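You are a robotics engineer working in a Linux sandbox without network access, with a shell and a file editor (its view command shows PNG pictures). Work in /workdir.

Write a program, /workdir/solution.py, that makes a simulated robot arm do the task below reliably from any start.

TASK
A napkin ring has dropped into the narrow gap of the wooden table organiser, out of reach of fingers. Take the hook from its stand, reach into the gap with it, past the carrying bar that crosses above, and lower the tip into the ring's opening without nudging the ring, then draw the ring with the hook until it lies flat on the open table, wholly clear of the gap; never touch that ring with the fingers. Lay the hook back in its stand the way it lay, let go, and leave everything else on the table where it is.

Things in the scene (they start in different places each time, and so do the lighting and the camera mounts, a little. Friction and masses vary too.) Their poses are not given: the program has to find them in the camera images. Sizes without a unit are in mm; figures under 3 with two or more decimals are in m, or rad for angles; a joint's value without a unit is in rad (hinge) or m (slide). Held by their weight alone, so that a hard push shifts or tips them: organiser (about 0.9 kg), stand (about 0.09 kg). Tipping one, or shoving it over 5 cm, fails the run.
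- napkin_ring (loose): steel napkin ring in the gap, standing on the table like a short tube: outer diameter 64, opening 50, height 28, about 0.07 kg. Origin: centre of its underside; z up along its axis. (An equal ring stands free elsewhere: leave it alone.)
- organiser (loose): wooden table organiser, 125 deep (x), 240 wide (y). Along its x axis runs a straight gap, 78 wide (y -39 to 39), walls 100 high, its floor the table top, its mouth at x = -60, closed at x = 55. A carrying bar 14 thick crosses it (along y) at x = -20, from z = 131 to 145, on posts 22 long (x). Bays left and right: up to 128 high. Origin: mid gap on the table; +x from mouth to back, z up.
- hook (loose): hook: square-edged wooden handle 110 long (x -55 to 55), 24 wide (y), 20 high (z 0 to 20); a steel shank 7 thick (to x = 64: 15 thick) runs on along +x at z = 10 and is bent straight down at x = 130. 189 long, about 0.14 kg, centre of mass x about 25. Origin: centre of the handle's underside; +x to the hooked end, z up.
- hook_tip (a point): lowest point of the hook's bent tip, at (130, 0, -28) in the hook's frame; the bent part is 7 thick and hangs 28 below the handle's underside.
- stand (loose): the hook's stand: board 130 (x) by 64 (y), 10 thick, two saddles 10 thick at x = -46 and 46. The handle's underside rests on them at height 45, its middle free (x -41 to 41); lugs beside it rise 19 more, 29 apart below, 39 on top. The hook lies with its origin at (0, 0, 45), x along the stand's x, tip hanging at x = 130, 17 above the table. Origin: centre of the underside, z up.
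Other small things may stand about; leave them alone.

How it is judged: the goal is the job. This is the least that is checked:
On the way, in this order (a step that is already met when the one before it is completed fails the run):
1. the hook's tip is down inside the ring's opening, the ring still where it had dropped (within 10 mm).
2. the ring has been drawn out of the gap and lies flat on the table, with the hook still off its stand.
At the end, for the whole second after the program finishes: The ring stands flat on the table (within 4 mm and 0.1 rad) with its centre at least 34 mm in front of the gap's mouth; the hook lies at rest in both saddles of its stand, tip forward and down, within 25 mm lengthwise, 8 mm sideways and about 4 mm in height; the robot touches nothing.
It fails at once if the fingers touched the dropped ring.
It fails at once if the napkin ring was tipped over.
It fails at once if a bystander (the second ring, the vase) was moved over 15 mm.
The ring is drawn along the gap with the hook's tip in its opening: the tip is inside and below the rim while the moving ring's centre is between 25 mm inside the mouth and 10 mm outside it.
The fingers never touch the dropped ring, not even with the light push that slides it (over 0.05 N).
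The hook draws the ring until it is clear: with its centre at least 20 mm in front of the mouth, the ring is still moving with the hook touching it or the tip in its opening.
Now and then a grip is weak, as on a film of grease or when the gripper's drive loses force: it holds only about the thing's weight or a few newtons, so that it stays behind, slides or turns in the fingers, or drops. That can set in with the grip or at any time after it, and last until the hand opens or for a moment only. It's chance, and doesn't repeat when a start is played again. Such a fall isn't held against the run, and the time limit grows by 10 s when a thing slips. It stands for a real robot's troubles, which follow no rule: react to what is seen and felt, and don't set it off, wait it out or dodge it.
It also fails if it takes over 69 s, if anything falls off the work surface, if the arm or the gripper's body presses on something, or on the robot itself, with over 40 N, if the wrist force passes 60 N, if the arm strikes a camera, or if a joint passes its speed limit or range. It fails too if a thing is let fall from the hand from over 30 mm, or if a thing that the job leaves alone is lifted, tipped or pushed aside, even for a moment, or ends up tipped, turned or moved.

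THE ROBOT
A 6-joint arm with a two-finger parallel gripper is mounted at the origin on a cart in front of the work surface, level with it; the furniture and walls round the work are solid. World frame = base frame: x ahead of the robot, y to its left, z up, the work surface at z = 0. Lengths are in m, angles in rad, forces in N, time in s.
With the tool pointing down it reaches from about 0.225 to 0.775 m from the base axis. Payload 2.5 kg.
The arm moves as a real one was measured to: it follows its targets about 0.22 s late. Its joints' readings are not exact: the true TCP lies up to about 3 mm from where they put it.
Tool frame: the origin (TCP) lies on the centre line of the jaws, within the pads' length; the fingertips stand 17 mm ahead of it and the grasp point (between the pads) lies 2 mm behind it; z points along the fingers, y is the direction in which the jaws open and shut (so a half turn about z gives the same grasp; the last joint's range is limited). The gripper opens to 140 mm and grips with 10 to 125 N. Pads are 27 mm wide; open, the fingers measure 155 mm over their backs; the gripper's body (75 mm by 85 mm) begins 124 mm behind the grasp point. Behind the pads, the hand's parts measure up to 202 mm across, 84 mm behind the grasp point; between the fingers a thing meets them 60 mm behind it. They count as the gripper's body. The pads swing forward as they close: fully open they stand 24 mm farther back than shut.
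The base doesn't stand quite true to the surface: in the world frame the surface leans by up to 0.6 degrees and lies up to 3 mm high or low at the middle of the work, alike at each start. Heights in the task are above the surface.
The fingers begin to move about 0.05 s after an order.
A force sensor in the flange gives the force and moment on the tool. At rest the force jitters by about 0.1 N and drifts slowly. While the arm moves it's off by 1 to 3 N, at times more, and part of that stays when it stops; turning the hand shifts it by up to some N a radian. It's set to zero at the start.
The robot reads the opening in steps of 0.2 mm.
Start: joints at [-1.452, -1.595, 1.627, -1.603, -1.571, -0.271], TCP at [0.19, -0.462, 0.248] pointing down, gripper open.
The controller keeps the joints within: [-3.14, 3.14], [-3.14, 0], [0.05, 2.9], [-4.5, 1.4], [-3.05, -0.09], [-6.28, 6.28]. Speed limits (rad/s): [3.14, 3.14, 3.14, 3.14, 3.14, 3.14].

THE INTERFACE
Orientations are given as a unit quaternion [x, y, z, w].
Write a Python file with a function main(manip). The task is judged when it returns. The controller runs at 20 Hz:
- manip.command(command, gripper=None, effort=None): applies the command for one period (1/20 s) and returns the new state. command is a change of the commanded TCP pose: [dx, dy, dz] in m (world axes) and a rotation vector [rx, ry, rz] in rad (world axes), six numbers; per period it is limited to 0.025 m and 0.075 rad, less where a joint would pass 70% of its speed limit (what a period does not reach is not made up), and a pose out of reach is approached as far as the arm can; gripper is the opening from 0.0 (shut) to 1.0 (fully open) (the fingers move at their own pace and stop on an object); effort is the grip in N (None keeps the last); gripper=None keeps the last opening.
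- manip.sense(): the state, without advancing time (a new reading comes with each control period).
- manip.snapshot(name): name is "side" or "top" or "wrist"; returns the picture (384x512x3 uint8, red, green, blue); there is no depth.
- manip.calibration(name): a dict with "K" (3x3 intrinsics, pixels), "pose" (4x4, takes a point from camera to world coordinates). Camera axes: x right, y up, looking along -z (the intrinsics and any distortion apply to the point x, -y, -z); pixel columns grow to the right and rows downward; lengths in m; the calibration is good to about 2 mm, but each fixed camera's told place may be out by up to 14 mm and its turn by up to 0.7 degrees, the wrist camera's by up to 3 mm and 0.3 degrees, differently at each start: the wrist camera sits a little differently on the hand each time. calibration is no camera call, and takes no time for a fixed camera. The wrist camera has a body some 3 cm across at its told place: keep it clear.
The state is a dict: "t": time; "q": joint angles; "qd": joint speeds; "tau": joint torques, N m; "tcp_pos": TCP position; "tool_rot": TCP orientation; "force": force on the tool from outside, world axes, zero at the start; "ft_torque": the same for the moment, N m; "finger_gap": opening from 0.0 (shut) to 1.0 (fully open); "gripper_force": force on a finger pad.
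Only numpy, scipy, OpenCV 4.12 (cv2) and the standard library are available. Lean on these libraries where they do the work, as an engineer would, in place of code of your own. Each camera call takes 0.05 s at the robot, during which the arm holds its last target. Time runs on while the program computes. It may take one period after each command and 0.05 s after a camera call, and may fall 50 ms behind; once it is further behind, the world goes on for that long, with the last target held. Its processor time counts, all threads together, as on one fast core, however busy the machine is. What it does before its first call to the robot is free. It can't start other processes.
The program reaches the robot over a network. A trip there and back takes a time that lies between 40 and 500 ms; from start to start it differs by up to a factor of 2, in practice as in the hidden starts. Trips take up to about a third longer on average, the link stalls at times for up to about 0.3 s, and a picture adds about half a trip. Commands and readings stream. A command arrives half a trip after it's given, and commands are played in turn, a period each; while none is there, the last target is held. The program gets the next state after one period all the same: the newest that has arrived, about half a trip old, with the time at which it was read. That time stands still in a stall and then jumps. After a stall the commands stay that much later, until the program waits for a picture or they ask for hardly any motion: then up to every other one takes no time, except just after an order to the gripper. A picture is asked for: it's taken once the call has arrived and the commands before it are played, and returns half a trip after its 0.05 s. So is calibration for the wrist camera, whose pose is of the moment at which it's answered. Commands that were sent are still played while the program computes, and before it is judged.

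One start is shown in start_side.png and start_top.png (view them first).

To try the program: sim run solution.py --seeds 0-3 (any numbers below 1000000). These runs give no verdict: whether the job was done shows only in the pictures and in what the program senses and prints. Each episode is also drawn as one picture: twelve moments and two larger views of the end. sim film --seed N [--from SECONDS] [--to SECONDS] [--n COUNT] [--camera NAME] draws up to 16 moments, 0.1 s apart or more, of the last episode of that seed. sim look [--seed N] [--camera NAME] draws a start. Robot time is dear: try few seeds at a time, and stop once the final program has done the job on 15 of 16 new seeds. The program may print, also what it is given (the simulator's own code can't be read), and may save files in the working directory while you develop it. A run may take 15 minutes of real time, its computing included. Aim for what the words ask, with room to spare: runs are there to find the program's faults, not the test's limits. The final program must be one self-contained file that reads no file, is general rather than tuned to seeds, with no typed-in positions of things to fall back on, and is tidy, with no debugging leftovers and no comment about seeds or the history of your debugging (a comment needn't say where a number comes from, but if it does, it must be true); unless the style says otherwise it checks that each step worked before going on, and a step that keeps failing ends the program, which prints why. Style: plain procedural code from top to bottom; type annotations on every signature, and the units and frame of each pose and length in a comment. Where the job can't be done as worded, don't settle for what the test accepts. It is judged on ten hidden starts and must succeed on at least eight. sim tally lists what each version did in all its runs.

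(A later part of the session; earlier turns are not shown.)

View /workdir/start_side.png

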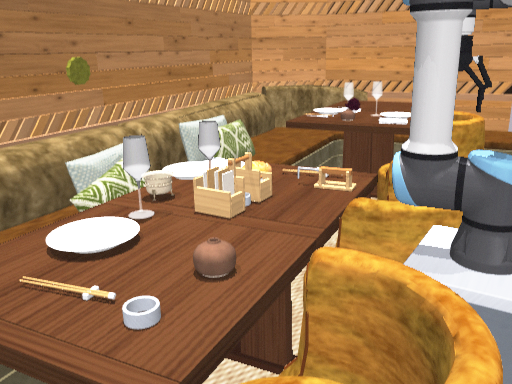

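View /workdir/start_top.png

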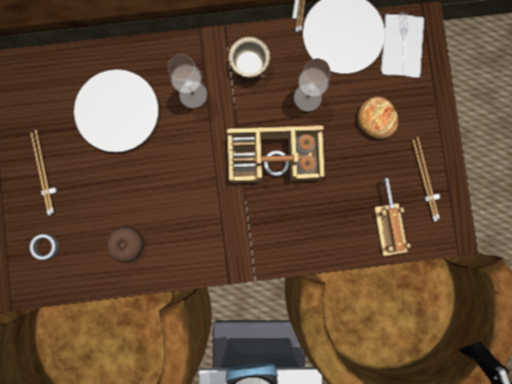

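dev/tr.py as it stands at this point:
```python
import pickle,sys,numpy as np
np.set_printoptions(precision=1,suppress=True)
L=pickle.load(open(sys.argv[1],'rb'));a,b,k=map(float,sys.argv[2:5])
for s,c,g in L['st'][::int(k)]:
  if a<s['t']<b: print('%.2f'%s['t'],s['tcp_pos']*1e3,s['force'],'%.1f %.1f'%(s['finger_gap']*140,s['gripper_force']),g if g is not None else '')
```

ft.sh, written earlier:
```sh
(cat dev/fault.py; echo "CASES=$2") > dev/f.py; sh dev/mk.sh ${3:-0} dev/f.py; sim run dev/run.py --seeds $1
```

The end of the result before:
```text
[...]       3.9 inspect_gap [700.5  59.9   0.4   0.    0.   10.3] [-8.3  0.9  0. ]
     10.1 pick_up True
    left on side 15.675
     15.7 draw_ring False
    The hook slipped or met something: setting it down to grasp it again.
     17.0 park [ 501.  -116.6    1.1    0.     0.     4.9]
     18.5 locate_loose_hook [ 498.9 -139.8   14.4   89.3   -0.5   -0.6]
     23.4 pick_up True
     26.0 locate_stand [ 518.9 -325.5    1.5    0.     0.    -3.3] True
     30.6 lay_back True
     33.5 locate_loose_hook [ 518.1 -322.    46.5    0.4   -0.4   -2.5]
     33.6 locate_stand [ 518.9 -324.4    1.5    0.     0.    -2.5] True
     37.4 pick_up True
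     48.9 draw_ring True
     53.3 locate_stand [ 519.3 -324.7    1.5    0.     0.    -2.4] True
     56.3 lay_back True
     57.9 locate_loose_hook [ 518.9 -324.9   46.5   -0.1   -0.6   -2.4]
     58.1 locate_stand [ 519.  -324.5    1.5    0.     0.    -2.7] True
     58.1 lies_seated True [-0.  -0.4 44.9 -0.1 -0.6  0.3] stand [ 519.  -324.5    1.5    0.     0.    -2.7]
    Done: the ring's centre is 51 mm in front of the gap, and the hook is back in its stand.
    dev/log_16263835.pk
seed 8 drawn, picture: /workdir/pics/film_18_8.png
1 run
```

```bash
cd /workdir; sh dev/ft.sh 9 "(1.75,26,6)"; sh dev/ft.sh 10 "(5.4,26,6)"; sh dev/ft.sh 11 "(13.0,26,6)"
```

```text
seed 9: ran (54.13 s, 1.43 s of it while the program computed)
  peaks (forces smoothed over 0.04 s; joint_speed as a share of its limit): {'wrist_N': 5.1, 'joint_speed': 0.35}
  printed:
      0.8 connect [  75.   -11.  -205.3  167.    -0.    89.9]
      4.0 inspect_gap [717.6 -24.    1.2   0.    0.   10.1] [-5.9 -1.6  0. ]
    CASE (1.75, 26, 6)
     10.1 pick_up True
    11.0 loosen
     11.2 move False [-2.4  4.3 -0.3] gap 24.8 F 0 [ -22.2   -0.    13.1 -179.9    0.4   -0. ]
     11.7 grip_holds False [-1.9  3.7 -0.9] gap 0.0 F 0 [ -22.2   -0.    13.1 -179.9    0.4   -0. ]
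     11.7 draw_ring False
    The hook slipped or met something: setting it down to grasp it again.
     13.2 park [ 508.8 -206.6    1.9    0.     0.    11.7]
     14.8 locate_loose_hook [ 505.5 -192.7   12.7  -89.    -2.5   12.7]
     19.9 pick_up True
     22.0 locate_stand [ 510.1 -291.4    2.2    0.     0.    12.1] True
     26.7 lay_back True
     29.6 locate_loose_hook [ 510.6 -293.9   46.7   -0.2   -0.4   13. ]
     29.8 locate_stand [ 510.1 -291.2    2.2    0.     0.    12.9] True
     33.7 pick_up True
     44.5 draw_ring True
     47.8 locate_stand [ 510.4 -292.     2.2    0.     0.    12.8] True
     49.7 move False [-2.8  5.4  2.2] gap 22.9 F 23 [ -22.2   -0.1   12.7 -179.7   -0.1   -0. ]
     50.8 lay_back True
     52.6 locate_loose_hook [ 511.  -291.9   46.8    0.1   -0.4   12.9]
     52.7 locate_stand [ 510.2 -291.3    2.2    0.     0.    12.9] True
     52.7 lies_seated True [ 0.6 -0.8 44.7  0.1 -0.4  0.1] stand [ 510.2 -291.3    2.2    0.     0.    12.9]
    Done: the ring's centre is 51 mm in front of the gap, and the hook is back in its stand.
    dev/log_16339288.pk
seed 9 drawn, picture: /workdir/pics/film_19_9.png
1 run
seed 10: ran (43.57 s, 1.07 s of it while the program computed)
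  peaks (forces smoothed over 0.04 s; joint_speed as a share of its limit): {'wrist_N': 5.04, 'joint_speed': 0.31}
  printed:
      0.8 connect [  76.7   -7.7 -207.2  167.    -0.    89.9]
      3.9 inspect_gap [720.3 -32.7   0.6   0.    0.  -11.4] [-5.4 -2.7  0. ]
    CASE (5.4, 26, 6)
     10.2 pick_up True
    14.7 loosen
     14.8 move False [ 0.4 -2.5 -0.6] gap 25.6 F 0 [-21.5   0.3  13.  179.7   0.3  -0.1]
     15.4 grip_holds False [ 0.3 -2.5 -0.1] gap 0.0 F 0 [-21.5   0.3  13.  179.7   0.3  -0.1]
     15.4 draw_ring False
    The hook slipped or met something: setting it down to grasp it again.
     16.7 park [567.6  -4.4   2.1   0.    0.  -11.5]
     18.8 inspect_gap [720.3 -33.    0.5   0.    0.  -11.5] [-4.1 -2.3  0. ]
     20.3 locate_loose_hook [548.3  -2.7  11.    0.2  -8.2 -12.5]
     25.0 pick_up True
     32.5 draw_ring True
     37.2 locate_stand [492.  349.5   5.8   0.    0.   10.3] True
     40.3 lay_back True
     42.0 locate_loose_hook [491.6 349.6  49.9  -0.4  -1.1  10.2]
     42.2 locate_stand [491.5 349.3   5.8   0.    0.   10.4] True
     42.2 lies_seated True [ 0.1  0.2 44.  -0.4 -1.1 -0.2] stand [491.5 349.3   5.8   0.    0.   10.4]
    Done: the ring's centre is 50 mm in front of the gap, and the hook is back in its stand.
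    dev/log_16386893.pk
seed 10 drawn, picture: /workdir/pics/film_20_10.png
1 run
seed 11: ran (43.73 s, 1.0 s of it while the program computed)
  peaks (forces smoothed over 0.04 s; joint_speed as a share of its limit): {'wrist_N': 5.79, 'joint_speed': 0.31}
  printed:
      0.7 connect [  77.4  -10.9 -206.7  167.    -0.    89.9]
      3.9 inspect_gap [695.2   1.3   0.2   0.    0.  -15.7] [-10.3   2.5   0. ]
    CASE (13.0, 26, 6)
      9.9 pick_up True
     21.8 draw_ring True
    22.0 loosen
     22.1 move False [2.4 1.1 0.3] gap 25.7 F 0 [ -21.4   -0.2   13.  -179.5    0.2   -0. ]
     22.7 grip_holds False [2.2 0.7 0.2] gap 0.0 F 0 [ -21.4   -0.2   13.  -179.5    0.2   -0. ]
     22.7 lay_back False
    The hook slipped or met something: setting it down to grasp it again.
     24.0 park [459.5  35.2   1.    0.    0.  -14.9]
     26.3 inspect_gap [695.1   1.1   0.6   0.    0.  -15.6] [-112.3   -0.9    0. ]
     28.0 locate_loose_hook [460.1  59.9  12.3  -0.2  -8.7 -18.5]
     28.0 lies_seated False [-75.7 342.2  10.1  -0.2  -8.7  -8.5] stand [ 475.3 -290.2    2.2    0.     0.   -10. ]
     32.7 pick_up True
     37.5 locate_stand [ 476.1 -290.4    2.2    0.     0.   -10. ] True
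     40.5 lay_back True
     42.2 locate_loose_hook [ 475.7 -290.2   46.9    1.9   -0.4  -10.4]
     42.3 locate_stand [ 475.4 -290.5    2.2    0.     0.   -10. ] True
     42.3 lies_seated True [ 0.3  0.3 44.8  1.9 -0.4 -0.4] stand [ 475.4 -290.5    2.2    0.     0.   -10. ]
    Done: the ring's centre is 52 mm in front of the gap, and the hook is back in its stand.
    dev/log_16437728.pk
seed 11 drawn, picture: /workdir/pics/film_21_11.png
1 run
```

```bash
cd /workdir; python3 dev/tr.py dev/log_16339288.pk 48.6 50.6 2; sed -n '1,50p;/^# -* the arm/,$p' solution.py; awk 'length>100{print FILENAME": "FNR}' solution.py
```

```text
48.68 [ 532.  -287.1   79.3] [-2.   4.6 -2.1] 21.5 59.7 
48.78 [ 531.9 -287.    75.5] [-2.6  3.8 -2.5] 21.5 59.7 
48.88 [ 531.9 -287.    73.4] [-2.4  4.  -2.1] 21.5 59.7 0.0
48.98 [ 531.9 -287.    72.4] [-2.6  4.2 -1.8] 21.5 59.7 
49.08 [ 532.  -287.1   71.9] [-2.2  4.  -1.3] 21.5 59.7 
49.18 [ 532.  -287.1   71.2] [-2.3  4.2 -1.7] 22.8 27.6 
49.28 [ 532.  -287.1   70.3] [-2.   4.1 -1.7] 22.9 24.1 
49.38 [ 532.  -287.1   69.3] [-2.6  4.1 -1.6] 22.9 23.7 
49.48 [ 532.  -287.1   68.1] [-2.6  4.6 -1.4] 22.9 23.3 
49.58 [ 532.  -287.1   67. ] [-2.3  4.1 -0.8] 22.8 22.9 
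49.68 [ 532.1 -287.1   66. ] [-2.7  5.   2.6] 22.9 23.2 
49.78 [ 532.1 -287.1   65. ] [-2.7  5.1  2. ] 22.9 23.8 
49.88 [ 532.1 -287.1   64.4] [-2.   4.4 -0.3] 22.9 23.9 
49.98 [ 532.  -287.1   64.9] [-2.6  4.2 -1.4] 22.9 23.7 
50.08 [ 532.  -287.1   65.4] [-2.6  4.  -1.7] 22.9 23.5 0.39999999999999997
50.18 [ 532.  -287.1   65.7] [-2.3  4.2 -0.2] 26.8 0.0 
50.28 [ 532.1 -287.1   65.9] [-2.2  4.2  0.2] 51.3 0.0 
50.38 [ 532.1 -287.1   66. ] [-2.4  4.3 -0.1] 56.0 0.0 
50.48 [ 532.1 -287.1   66. ] [-2.5  4.   0.1] 56.0 0.0 
50.58 [ 532.  -287.1   66.8] [-2.7  4.4 -0.9] 56.0 0.0 
"""Draw a napkin ring out of the organiser's gap with the hook, then lay the hook back.

Lengths are in m, angles in rad, forces in N and times in s, unless a comment says mm or px.
A pose is a 4x4 matrix that takes points from a thing's own frame, as the task defines it, to
the frame that the comment names. "World" is the robot's base frame.
"""
import itertools
from types import SimpleNamespace
from typing import Any, Callable

import cv2
import numpy as np
from numpy.linalg import inv, norm
from scipy.optimize import least_squares
from scipy.spatial.transform import Rotation

Array = np.ndarray
View = tuple[Array, Array, Array]  # colour maps, intrinsics (px), camera pose in the view's frame
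Outline = Callable[[Array], Array]  # camera position (m, thing's frame) -> edge samples

X, Y, Z = np.eye(3)
STEEL, YELLOW, DARK = range(3)  # channels of the colour maps

PERIOD = 0.05  # s
FULL_OPENING = 0.140  # m between the pads
GRASP_OPENING = 0.044  # m between the pads on the way to the handle
RELEASE_OPENING = 0.056  # m between the pads on the way from it
EFFORT = 60.0  # N, grip for carrying
LIGHT_EFFORT = 12.0  # N, grip for setting down: the hook yields rather than being pressed
FREE_SPEED, CARRY_SPEED, FINE_SPEED, TOUCH_SPEED = 0.35, 0.14, 0.05, 0.012  # m/s
ACCELERATION = 0.7  # m/s^2
LEVER = 0.12  # m from the TCP at which a turn of the hand counts as a distance
TURN_SPEED = 0.8  # rad/s
BUMP_FORCE = 15.0  # N, change of the wrist force that stops a move
TOUCH_FORCE = 4.0  # N, the same for the last few mm of setting the hook down
ATTEMPTS = 5

TIP = np.array([0.130, 0.0, -0.028])  # m, hook frame
GRASP = np.array([0.022, 0.0, 0.010])  # m, hook frame: on the handle's axis, by the centre of mass
REST_PITCH = -np.arctan2(0.028, 0.185)  # rad, the hook resting on its tip and its handle's end
REST_HEIGHT = 0.008  # m, the origin of that hook above the table
SADDLE_HEIGHT = 0.045  # m above the table
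CARRY_HEIGHT = 0.080  # m, handle's underside above the table: clears the lugs and the ring
DRAW_HEIGHT = 0.037  # m, handle's underside above the table: the tip is 19 mm below the rim
LOOK_HEIGHT = 0.200  # m, TCP above the table: the fingers clear the carrying bar
TIP_PLAY = 0.0215  # m that the tip can go from the ring's centre before it touches
MOUTH_X = -0.060  # m, organiser frame
ENTRY_X = -0.085  # m, organiser frame: where the tip lines up with the gap
DRAWN_X = -0.112  # m, organiser frame: where the ring's centre is drawn to
CLEAR_X = -0.100  # m, organiser frame: a ring whose centre is past this is clear of the gap
# ---------------------------------------------------------------- the arm

def require(condition: Any, why: str) -> None:
    """End the job, with the reason, unless the condition holds."""
    if not condition:
        raise RuntimeError(why)


def tool_pose(state: dict) -> Array:
    """The TCP's pose as read (m, world)."""
    pose = pose_of(*state["tcp_pos"])
    pose[:3, :3] = Rotation.from_quat(state["tool_rot"]).as_matrix()
    return pose


def connect(manip: Any) -> SimpleNamespace:
    """The record of the robot, with the wrist camera's mount corrected on the fingertips."""
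    calibration = manip.calibration("wrist")
    state = manip.sense()
    robot = SimpleNamespace(
        manip=manip, state=state, intrinsics=calibration["K"],
        target=tool_pose(state),  # commanded TCP pose (m, world)
        mount=inv(tool_pose(state)) @ calibration["pose"],  # camera's pose (m, tool frame)
        grip=None,  # pose of the hook while it is held, as last seen (m, tool frame)
        first_grip=None)  # the same, as seen when the fingers had just closed
    fingers, support = fit(hand_view(robot), finger_outline, np.eye(4),
                           np.array([0.005, 0.005, 0.005, 0, 0, 0]), (13.0, 4.0, 2.5))
    require(support > 0.6, "the wrist camera doesn't show the fingertips")
    robot.mount = inv(fingers) @ robot.mount
    return robot


def opening(robot: SimpleNamespace) -> float:
    """Distance between the pads (m)."""
    return robot.state["finger_gap"] * FULL_OPENING


def handle_between_pads(robot: SimpleNamespace) -> bool:
    return 0.013 < opening(robot) < 0.030  # m


def fingers_press(robot: SimpleNamespace) -> bool:
    return robot.state["gripper_force"] > 0.4 * EFFORT


def send(robot: SimpleNamespace, target: Array) -> None:
    """Command a TCP pose (m, world) for one period."""
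    robot.state = robot.manip.command(step_between(robot.target, target))
    robot.target = target


def move(robot: SimpleNamespace, goal: Array, speed: float, limit: float = BUMP_FORCE,
         go_on: Callable[[SimpleNamespace], bool] | None = None) -> bool:
    """Take the TCP straight to a pose (m, world) at a speed (m/s).

    Stops and gives False if the wrist force changes by `limit` (N) or `go_on` says no.
    """
    way = step_between(robot.target, goal)
    length = max(norm(way[:3]), LEVER * norm(way[3:]))  # m
    cruise = max(length / speed, norm(way[3:]) / TURN_SPEED, np.sqrt(length / ACCELERATION), PERIOD)
    ramp = length / cruise / ACCELERATION  # s
    steps = np.convolve(*(np.ones(1 + int(span / PERIOD)) for span in (cruise, ramp)))
    force = robot.state["force"]
    for pose in between(robot.target, goal, np.cumsum(steps) / steps.sum()):
        send(robot, pose)
        if norm(robot.state["force"] - force) > limit:
            halt(robot)
            return False
        if go_on is not None and not go_on(robot):
            return False
    return True


def halt(robot: SimpleNamespace) -> None:
    """Take the target back to where the arm was last read."""
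    way = step_between(robot.target, tool_pose(robot.state))
    count = 1 + int(max(norm(way[:3]) / 0.02, norm(way[3:]) / 0.06))  # m and rad per period
    for pose in between(robot.target, tool_pose(robot.state), np.arange(1, count + 1) / count):
        send(robot, pose)


def pause(robot: SimpleNamespace, duration: float) -> None:
    """Hold the target for a time (s)."""
    for _ in range(round(duration / PERIOD)):
        send(robot, robot.target)


def settle(robot: SimpleNamespace, tolerance: float = 0.0005) -> bool:
    """Wait until the TCP is within `tolerance` (m) of its target; False if it rests elsewhere.

    The controller cuts short what is out of reach, so the place of rest is then its true target.
    """
    for _ in range(40):
        error = step_between(tool_pose(robot.state), robot.target)
        if norm(error[:3]) + LEVER * norm(error[3:]) < tolerance:
            return True
        pause(robot, PERIOD)
    robot.target = tool_pose(robot.state)
    return False


def set_fingers(robot: SimpleNamespace, width: float, wait: bool = True) -> None:
    """Order an opening (m), and if asked wait until the fingers are there or stop on something."""
    robot.state = robot.manip.command(np.zeros(6), width / FULL_OPENING, EFFORT)
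    history = [opening(robot)]
    while wait and len(history) < 40 and abs(history[-1] - width) > 0.002:
        pause(robot, PERIOD)
        history.append(opening(robot))
        pinching = width < history[-1] < history[0] - 0.005 and robot.state["gripper_force"] > 0.5
        if pinching and len(history) > 4 and np.ptp(history[-4:]) < 0.0005:
            return


def hand_view(robot: SimpleNamespace) -> View:
    """A wrist picture in the tool frame."""
    maps = colour_maps(robot.manip.snapshot("wrist"))
    robot.state = robot.manip.sense()
    return maps, robot.intrinsics, robot.mount


def world_view(robot: SimpleNamespace) -> View:
    """A wrist picture in the world frame, taken with the arm at rest."""
    settle(robot)
    maps, intrinsics, mount = hand_view(robot)
    return maps, intrinsics, tool_pose(robot.state) @ mount


def look_down(robot: SimpleNamespace, spot: Array) -> View:
    """A picture with the empty hand from straight above a level pose on the table (m, world)."""
    goal = spot @ pose_of(-robot.mount[0, 3], robot.mount[1, 3], LOOK_HEIGHT, roll=np.pi)
    if robot.target[2, 3] < goal[2, 3] - 0.02:
        raised = levelled(robot.target, goal[2, 3]) @ pose_of(roll=np.pi)
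        require(move(robot, raised, FREE_SPEED), "the hand is caught on the way up")
    require(move(robot, goal, FREE_SPEED), "the hand bumped into something above the table")
    return world_view(robot)


# ---------------------------------------------------------------- finding the things

def survey(manip: Any) -> tuple[Array, Array]:
    """Rough poses (m, world) of the organiser and of the stand, from the top camera."""
    image, camera = manip.snapshot("top"), manip.calibration("top")
    pale, bay = (230, 190, 135), (150, 115, 80)
    organiser = [(-60, 65, 39, 120, bay), (-60, 65, -120, -39, bay), (56, 64, -120, 120, pale),
                 (-62, -54, 40, 118, pale), (-62, -54, -118, -40, pale)]
    organiser += [(-60, 64, y - 4, y + 4, pale) for y in (-114, -44, 44, 114)]
    stand = [(-65, 65, -30, 30, (190, 150, 105)), (-55, 55, -11, 11, (205, 130, 80)),
             (55, 133, -3, 3, (200, 200, 205))]
    return (match_plan(image, camera, 0.100, organiser, "organiser"),
            match_plan(image, camera, 0.055, stand, "hook on its stand"))


def locate_ring(view: View, organiser: Array, candidates: Array) -> Array | None:
    """The ring's centre (m, organiser frame) near one of the candidates (m, organiser frame)."""
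    guess = search(view, ring_outline, organiser @ candidates)
    ring, support = fit(view, ring_outline, guess, np.array([0.01, 0.01, 0, 0, 0, 0]))
    return (inv(organiser) @ ring)[:3, 3] if support > 0.4 else None


def inspect_gap(robot: SimpleNamespace, guess: Array) -> tuple[Array, Array]:
    """The organiser's pose (m, world), near a guess, and the ring's centre (m, organiser frame)."""
    for _ in range(3):
        view = look_down(robot, guess @ pose_of(x=0.030))
        grid = offsets(x=(0.04, 0.004), y=(0.04, 0.004), yaw=(0.12, 0.03))
        organiser, support = fit(view, organiser_outline,
                                 search(view, organiser_outline, guess @ grid),
                                 np.array([0.01, 0.01, 0.01, 0, 0, 0.1]))
        grid = pose_of(x=-0.060) @ offsets(x=(0.084, 0.003), y=(0.021, 0.003))
        ring = locate_ring(view, organiser, grid)
        if support > 0.6 and ring is not None:
            return organiser, ring
        guess = levelled(organiser, guess[2, 3]) @ pose_of(x=-0.010)
    raise RuntimeError("the wrist camera doesn't show the organiser with the ring")


def locate_stand(view: View, guess: Array) -> tuple[Array, bool]:
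    """The stand's pose (m, world) near a guess, and whether it was seen."""
    grid = offsets(x=(0.018, 0.003), y=(0.018, 0.003), yaw=(0.16, 0.04))
    stand, support = fit(view, stand_outline, search(view, stand_outline, guess @ grid),
                         np.array([0.01, 0.01, 0, 0, 0, 0.1]))
    return (stand, True) if support > 0.55 else (guess, False)


def locate_seated_hook(robot: SimpleNamespace, guess: Array) -> Array:
    """The pose (m, world) of the hook as it lies level in a stand near the guess (m, world)."""
    grid = offsets(x=(0.039, 0.003), y=(0.039, 0.003), yaw=(0.15, 0.03))
    for _ in range(3):
        view = look_down(robot, guess @ pose_of(x=0.100))
        hook = search(view, hook_outline, guess @ pose_of(z=SADDLE_HEIGHT) @ grid)
        hook, support = fit_hook(view, hook, np.array([0.01, 0.01, 0.01, 0, 0, 0.1]))
        if support > 0.75:
            return hook
        guess = levelled(hook, guess[2, 3])
    raise RuntimeError("the wrist camera doesn't show the hook on its stand")


def locate_loose_hook(robot: SimpleNamespace, guess: Array) -> Array:
    """The hook's pose (m, world), however it lies, near a level pose on the table (m, world)."""
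    # The ways it may lie (m, frame of the guess): in the stand, on the table, or propped up.
    likely = [pose_of(z=SADDLE_HEIGHT)] + [table_rest(rolled(s * np.pi / 2)) for s in (0, 1, -1)]
    propped = [pose_of(z=0.030, pitch=pitch) for pitch in (-0.35, 0.0, 0.25)]
    propped += [pose_of(z=z, pitch=pitch) @ rolled(s * roll) for s in (1, -1) for z, pitch, roll
                in ((REST_HEIGHT, REST_PITCH, 0.6), (0.015, -0.2, np.pi / 2), (0.047, 0, np.pi / 2))]
    near = offsets(x=(0.024, 0.004), y=(0.032, 0.004), yaw=(0.24, 0.06))
    far = offsets(x=(0.065, 0.005), y=(0.080, 0.005), yaw=(0.96, 0.08))
    slack = np.array([0.01, 0.01, 0.004, 0.1, 0.02, 0.1])
    for _ in range(3):
        view = look_down(robot, guess @ pose_of(x=0.100))
        fits = []
        for grid, rests in ((near, likely), (far, likely), (near, propped)):
            grid = guess @ pose_of(x=0.070) @ grid @ pose_of(x=-0.070)  # turned about the shank
            fits += [fit_hook(view, search(view, hook_outline, grid @ rest), slack)
                     for rest in rests]
            hook, support = max(fits, key=lambda found: found[1])
            if support > 0.85:
                break
        centred = norm(apply(inv(guess) @ hook, TIP)[:2] - TIP[:2]) < 0.050
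        if support > 0.6 and centred:
            return hook
        if support > 0.4:
            guess = levelled(hook, guess[2, 3])
    raise RuntimeError("the wrist camera doesn't show where the hook lies")


# ---------------------------------------------------------------- handling the hook

def held_hook(robot: SimpleNamespace) -> Array:
    """Pose of the held hook when the arm is at its target (m, world)."""
    return robot.target @ robot.grip


def measure_grip(robot: SimpleNamespace) -> bool:
    """Update how the hook sits in the hand from a picture; False if it isn't there."""
    view = hand_view(robot)
    if not handle_between_pads(robot):
        return False
    slack = np.array([0.004, 0.004, 0.002, 0.02, 0.01, 0.05])
    grip, support = fit_hook(view, robot.grip, slack, (4.0, 2.5))
    if support < 0.85:
        grid = offsets(x=(0.024, 0.003), z=(0.024, 0.004), pitch=(0.8, 0.05)) @ robot.grip
        other, better = fit_hook(view, search(view, hook_outline, grid),
                                 slack * (3, 1, 10, 1, 15, 1))
        if better > support + 0.08:
            grip, support = other, better
    if support > 0.4:
        robot.grip = grip
    return support > 0.4


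def grip_holds(robot: SimpleNamespace) -> bool:
    """Whether the fingers press on the hook and its handle is seen where it was grasped."""
    if not (measure_grip(robot) and fingers_press(robot)):
        return False
    ends = np.array([(-0.040, 0.0, 0.015), (0.055, 0.0, 0.015)])  # m, hook frame
    now, before = (project(robot.intrinsics, apply(inv(robot.mount) @ grip, ends))
                   for grip in (robot.grip, robot.first_grip))
    return bool(norm(now - before, axis=1).max() < 5.0)  # px: about 2.5 mm or 4 degrees


def carry(robot: SimpleNamespace, goal: Array, speed: float) -> bool:
    """Take the hook straight to a pose (m, world), checking the grip at least every 0.1 m."""
    start = held_hook(robot)
    count = 1 + int(norm(goal[:3, 3] - start[:3, 3]) / 0.1)
    for pose in between(start, goal, np.arange(1, count + 1) / count):
        for _ in range(2):
            arrived = move(robot, pose @ inv(robot.grip), speed, go_on=fingers_press)
            if not grip_holds(robot):
                return False
            if arrived:
                break
        else:
            return False
    return True


def above_table(tool: Array, table: float) -> Array:
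    """A TCP pose (m, world), raised if need be to keep the fingertips off a table at that z (m)."""
    corners = np.array([(x, y, 0.017) for x in (-0.0135, 0.0135) for y in (-0.02, 0.02)])  # tool
    return pose_of(z=max(0.0, table + 0.004 - apply(tool, corners)[:, 2].min())) @ tool


def table_height(scene: SimpleNamespace, pose: Array) -> float:
    """World z (m) of the table under a world pose, between the organiser's and the stand's."""
    things = np.array([scene.organiser[:3, 3], scene.stand[:3, 3]])
    distances = norm(things[:, :2] - pose[:2, 3], axis=1)
    return float(np.average(things[:, 2], weights=distances[::-1]))


def box_distance(box: Array, low: Any, high: Any, points: Array) -> Array:
    """Distance in plan (m) of world points from a rectangle (m) in the frame of a world pose."""
    local = apply(inv(box), points)[..., :2]
    return norm(local - np.clip(local, low, high), axis=-1)


def plan_route(scene: SimpleNamespace, start: Array, goal: Array) -> list[Array]:
    """Hook poses (m, world) of a short way at carrying height, round the organiser and the lugs."""
    body = np.array([TIP, (0.10, 0, 0), (0.06, 0, 0), (0.02, 0.03, 0), (0.02, -0.03, 0)])  # hook
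    middles = between(start, goal, np.array([0.25, 0.5, 0.75]))
    shifts = offsets(x=(0.09, 0.03), y=(0.06, 0.03))
    routes = [[start, goal]] + [[start, via, goal] for middle in middles for via in middle @ shifts]
    costs = []
    for route in routes:
        cost = 0.02 * len(route)  # m
        for here, there in zip(route, route[1:]):
            poses = between(here, there, np.linspace(0, 1, 16))
            points = body @ poses[:, :3, :3].mT + poses[:, None, :3, 3]
            bays = [box_distance(scene.organiser, (MOUTH_X, y), (0.065, y + 0.081), points)
                    for y in (-0.120, 0.039)]
            lugs = box_distance(scene.stand, (-0.051, -0.032), (0.051, 0.032), points[:, 0])
            room = np.minimum(np.min(bays, axis=(0, 2)), lugs)
            intrusion = np.mean(np.clip(1 - room / 0.022, 0, None))
            cost += norm(there[:3, 3] - here[:3, 3]) * (1 + 100 * intrusion)
        costs.append(cost)
    return routes[int(np.argmin(costs))][1:]


def travel(robot: SimpleNamespace, scene: SimpleNamespace, goal: Array) -> bool:
    """Carry the hook at carrying height to a pose (m, world)."""
    route = plan_route(scene, held_hook(robot), goal)
    return all(carry(robot, pose, CARRY_SPEED) for pose in route)


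def side_of(hook: Array) -> Array:
    """The quarter turn about the handle's axis (pose, m, hook frame) that the hook lies at."""
    return rolled(np.round(angles_of(hook)[0] / (np.pi / 2)) * np.pi / 2)


def pick_up(robot: SimpleNamespace, scene: SimpleNamespace, hook: Array) -> bool:
    """Grasp the hook that lies at this pose (m, world) and lift it to carrying height."""
    table = table_height(scene, hook)
    _, pitch, yaw = angles_of(hook)
    handle = pose_of(*apply(hook, GRASP), pitch=pitch, yaw=yaw)  # world
    # A hook on its side will be rolled upright; leaning back keeps the wrist in reach for that.
    lean = 0.0 if is_upright(hook) else -0.25  # rad
    tool = above_table(handle @ pose_of(z=0.002, roll=np.pi, pitch=lean), table)
    pads = apply(inv(scene.organiser) @ tool, np.outer([-1, 0, 1], GRASP_OPENING / 2 * Y))
    require(norm(pads[:, :2] - scene.ring[:2], axis=1).min() > 0.052,
            "the hook's handle lies so near the ring that the fingers would touch it")

    set_fingers(robot, GRASP_OPENING, wait=False)
    if not (move(robot, pose_of(z=0.045) @ tool, FREE_SPEED) and settle(robot, 0.005)
            and move(robot, tool, FINE_SPEED, 2 * TOUCH_FORCE) and settle(robot, 0.001)):
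        return False
    set_fingers(robot, 0.0)
    side = side_of(hook)
    robot.grip = robot.first_grip = inv(tool) @ handle @ pose_of(*-GRASP) @ side
    if not measure_grip(robot):
        return False
    robot.first_grip = robot.grip

    upright = held_hook(robot) @ inv(side)
    lifted = levelled(upright, table + CARRY_HEIGHT)
    lifted[:2, 3] += (apply(upright, TIP) - apply(lifted, TIP))[:2]  # the tip goes straight up
    return carry(robot, lifted @ side, FINE_SPEED)


def let_go(robot: SimpleNamespace) -> None:
    """Open the fingers and draw them back from the handle."""
    robot.grip = None
    set_fingers(robot, RELEASE_OPENING)
    require(opening(robot) > RELEASE_OPENING - 0.010, "the fingers don't open")
    require(move(robot, robot.target @ pose_of(z=-0.030), CARRY_SPEED), "the fingers are caught")


def lower(robot: SimpleNamespace, rest: Array, table: float) -> None:
    """Lower the hook to a resting pose (m, world), or until it meets something on the way."""
    tool = above_table(rest @ inv(robot.grip), table)
    hover = pose_of(z=0.012) @ tool
    if robot.target[2, 3] > hover[2, 3] + 0.006:
        if not move(robot, hover, FINE_SPEED, 2 * TOUCH_FORCE, handle_between_pads):
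            return
        settle(robot, 0.003)
    robot.state = robot.manip.command(np.zeros(6), 0.0, LIGHT_EFFORT)
    move(robot, pose_of(z=0.001) @ tool, TOUCH_SPEED, TOUCH_FORCE, handle_between_pads)
    pause(robot, 0.3)


def tip_over(scene: SimpleNamespace, x: float, y: float, height: float) -> Array:
    """Hook pose (m, world) along the gap: tip at x, y and handle at `height` (m, organiser)."""
    return scene.organiser @ pose_of(x - TIP[0], y, height)


def tip_to_ring(scene: SimpleNamespace, hook: Array) -> float:
    """Distance in plan (m) from the ring's centre to the tip of a hook at this pose (m, world)."""
    return float(norm(apply(inv(scene.organiser) @ hook, TIP)[:2] - scene.ring[:2]))


def draw_ring(robot: SimpleNamespace, scene: SimpleNamespace) -> bool:
    """Reach in under the bar, lower the tip into the ring, draw it out and lift the tip clear."""
    x, y, _ = scene.ring  # m, organiser frame
    if tip_to_ring(scene, held_hook(robot)) > 0.040:
        if not travel(robot, scene, tip_over(scene, min(x, ENTRY_X), y, CARRY_HEIGHT)):
            return False
    if not carry(robot, tip_over(scene, x, y, CARRY_HEIGHT), 2 * FINE_SPEED):
        return False
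    if not carry(robot, tip_over(scene, x, y, DRAW_HEIGHT), FINE_SPEED):
        return False

    count = 1 + int(abs(x - DRAWN_X) / 0.040)
    for centre in np.linspace(scene.ring, (DRAWN_X, 0.0, 0.0), count + 1)[1:]:
        scene.ring = centre
        if not carry(robot, tip_over(scene, centre[0] - TIP_PLAY, centre[1], DRAW_HEIGHT),
                     FINE_SPEED):
            return False
    settle(robot, 0.002)
    for height in (DRAW_HEIGHT, CARRY_HEIGHT):
        if not carry(robot, tip_over(scene, DRAWN_X, 0.0, height), FINE_SPEED):
            return False

    grid = pose_of(DRAWN_X) @ offsets(x=(0.021, 0.003), y=(0.021, 0.003))
    ring = locate_ring(world_view(robot), scene.organiser, grid)
    if ring is not None:
        scene.ring = ring
    scene.ring_clear = ring is not None and ring[0] < CLEAR_X
    return scene.ring_clear


def lay_back(robot: SimpleNamespace, scene: SimpleNamespace) -> bool:
    """Carry the hook to its stand and lay it in the saddles, rolling it upright if on its side."""
    side = side_of(held_hook(robot))
    if not travel(robot, scene, scene.stand @ pose_of(z=CARRY_HEIGHT) @ side):
        return False
    scene.stand, _ = locate_stand(world_view(robot), scene.stand)
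    # A hook that is held on its side is rolled most of the way, and settles when let go.
    roll = 0.25 * angles_of(side)[0]
    tilt = rolled(roll)
    corner = 0.012 * abs(np.sin(roll)) - 0.010 * (1 - np.cos(roll))  # m that its low edge sinks
    above = scene.stand @ pose_of(z=CARRY_HEIGHT - 0.008 + corner) @ tilt
    if not (carry(robot, above, CARRY_SPEED) and settle(robot, 0.003)):
        return False
    lower(robot, scene.stand @ pose_of(z=SADDLE_HEIGHT + corner) @ tilt, scene.stand[2, 3])
    let_go(robot)
    return True


def park(robot: SimpleNamespace, scene: SimpleNamespace) -> Array:
    """After a slip, set the hook down close by and open the hand; gives where to look (m, world)."""
    pause(robot, 0.4)
    measure_grip(robot)
    if not handle_between_pads(robot):
        robot.grip = robot.first_grip
    hook = held_hook(robot)
    table = table_height(scene, hook)
    if handle_between_pads(robot):
        side = side_of(hook)
        spot = levelled(hook @ inv(side), table)
        rest = table_rest(side)
        axis = apply(spot, np.linspace((-0.055, 0, 0), TIP, 8))
        from_ring = tip_to_ring(scene, hook)
        if box_distance(scene.stand, (-0.065, -0.032), (0.065, 0.032), axis).min() < 0.030:
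            spot, rest = scene.stand, pose_of(z=SADDLE_HEIGHT) @ side
            in_place = norm(hook[:2, 3] - spot[:2, 3]) < 0.008
        elif from_ring < 0.060:
            spot = tip_over(scene, scene.ring[0], scene.ring[1], 0.0)
            in_place = from_ring < TIP_PLAY + 0.004
        else:
            in_place = True
        if not in_place:
            for pose in (levelled(hook @ inv(side), table), spot):
                move(robot, pose @ pose_of(z=CARRY_HEIGHT) @ side @ inv(robot.grip), FINE_SPEED)
        if handle_between_pads(robot):
            lower(robot, spot @ rest, table)
        hook = held_hook(robot)
    let_go(robot)
    return levelled(hook, table)


def lies_seated(stand: Array, hook: Array) -> bool:
    """Whether the hook lies upright in both saddles of the stand (both poses m, world)."""
    error = inv(stand @ pose_of(z=SADDLE_HEIGHT)) @ hook
    return bool(np.all(abs(error[:3, 3]) < (0.012, 0.005, 0.004))
                and np.all(abs(angles_of(error)) < (0.25, 0.06, 0.08)))


# ---------------------------------------------------------------- the job

def do_job(manip: Any) -> None:
    rough_organiser, rough_stand = survey(manip)  # m, world
    robot = connect(manip)
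    organiser, ring = inspect_gap(robot, rough_organiser)
    hook = locate_seated_hook(robot, rough_stand)  # m, world
    scene = SimpleNamespace(
        organiser=organiser,  # pose (m, world)
        stand=levelled(hook, hook[2, 3] - SADDLE_HEIGHT),  # pose (m, world)
        ring=ring,  # centre (m, organiser frame)
        ring_clear=False)

    for _ in range(ATTEMPTS):
        done = pick_up(robot, scene, hook)
        if done and not scene.ring_clear and is_upright(hook):
            done = draw_ring(robot, scene)
        done = done and lay_back(robot, scene)

        if done:
            spot = scene.stand  # where the hook should be now (m, world)
        elif robot.grip is None:
            spot = levelled(hook, table_height(scene, hook))
        else:
            print("The hook slipped or met something: setting it down to grasp it again.")
            spot = park(robot, scene)
        if not done and tip_to_ring(scene, spot) < 0.100:  # the ring may have been moved
            scene.organiser, scene.ring = inspect_gap(robot, scene.organiser)
            scene.ring_clear = scene.ring[0] < CLEAR_X

        hook = locate_loose_hook(robot, spot)
        if norm(hook[:2, 3] - scene.stand[:2, 3]) < 0.040:
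            scene.stand, _ = locate_stand(world_view(robot), scene.stand)
        if scene.ring_clear and lies_seated(scene.stand, hook):
            print(f"Done: the ring's centre is {1000 * (MOUTH_X - scene.ring[0]):.0f} mm in front "
                  "of the gap, and the hook is back in its stand.")
            return
    raise RuntimeError(f"the job isn't done after {ATTEMPTS} grasps of the hook")


def main(manip: Any) -> None:
    try:
        do_job(manip)
    except RuntimeError as reason:
        print(f"Stopped: {reason}.")
solution.py: 525
solution.py: 759
```

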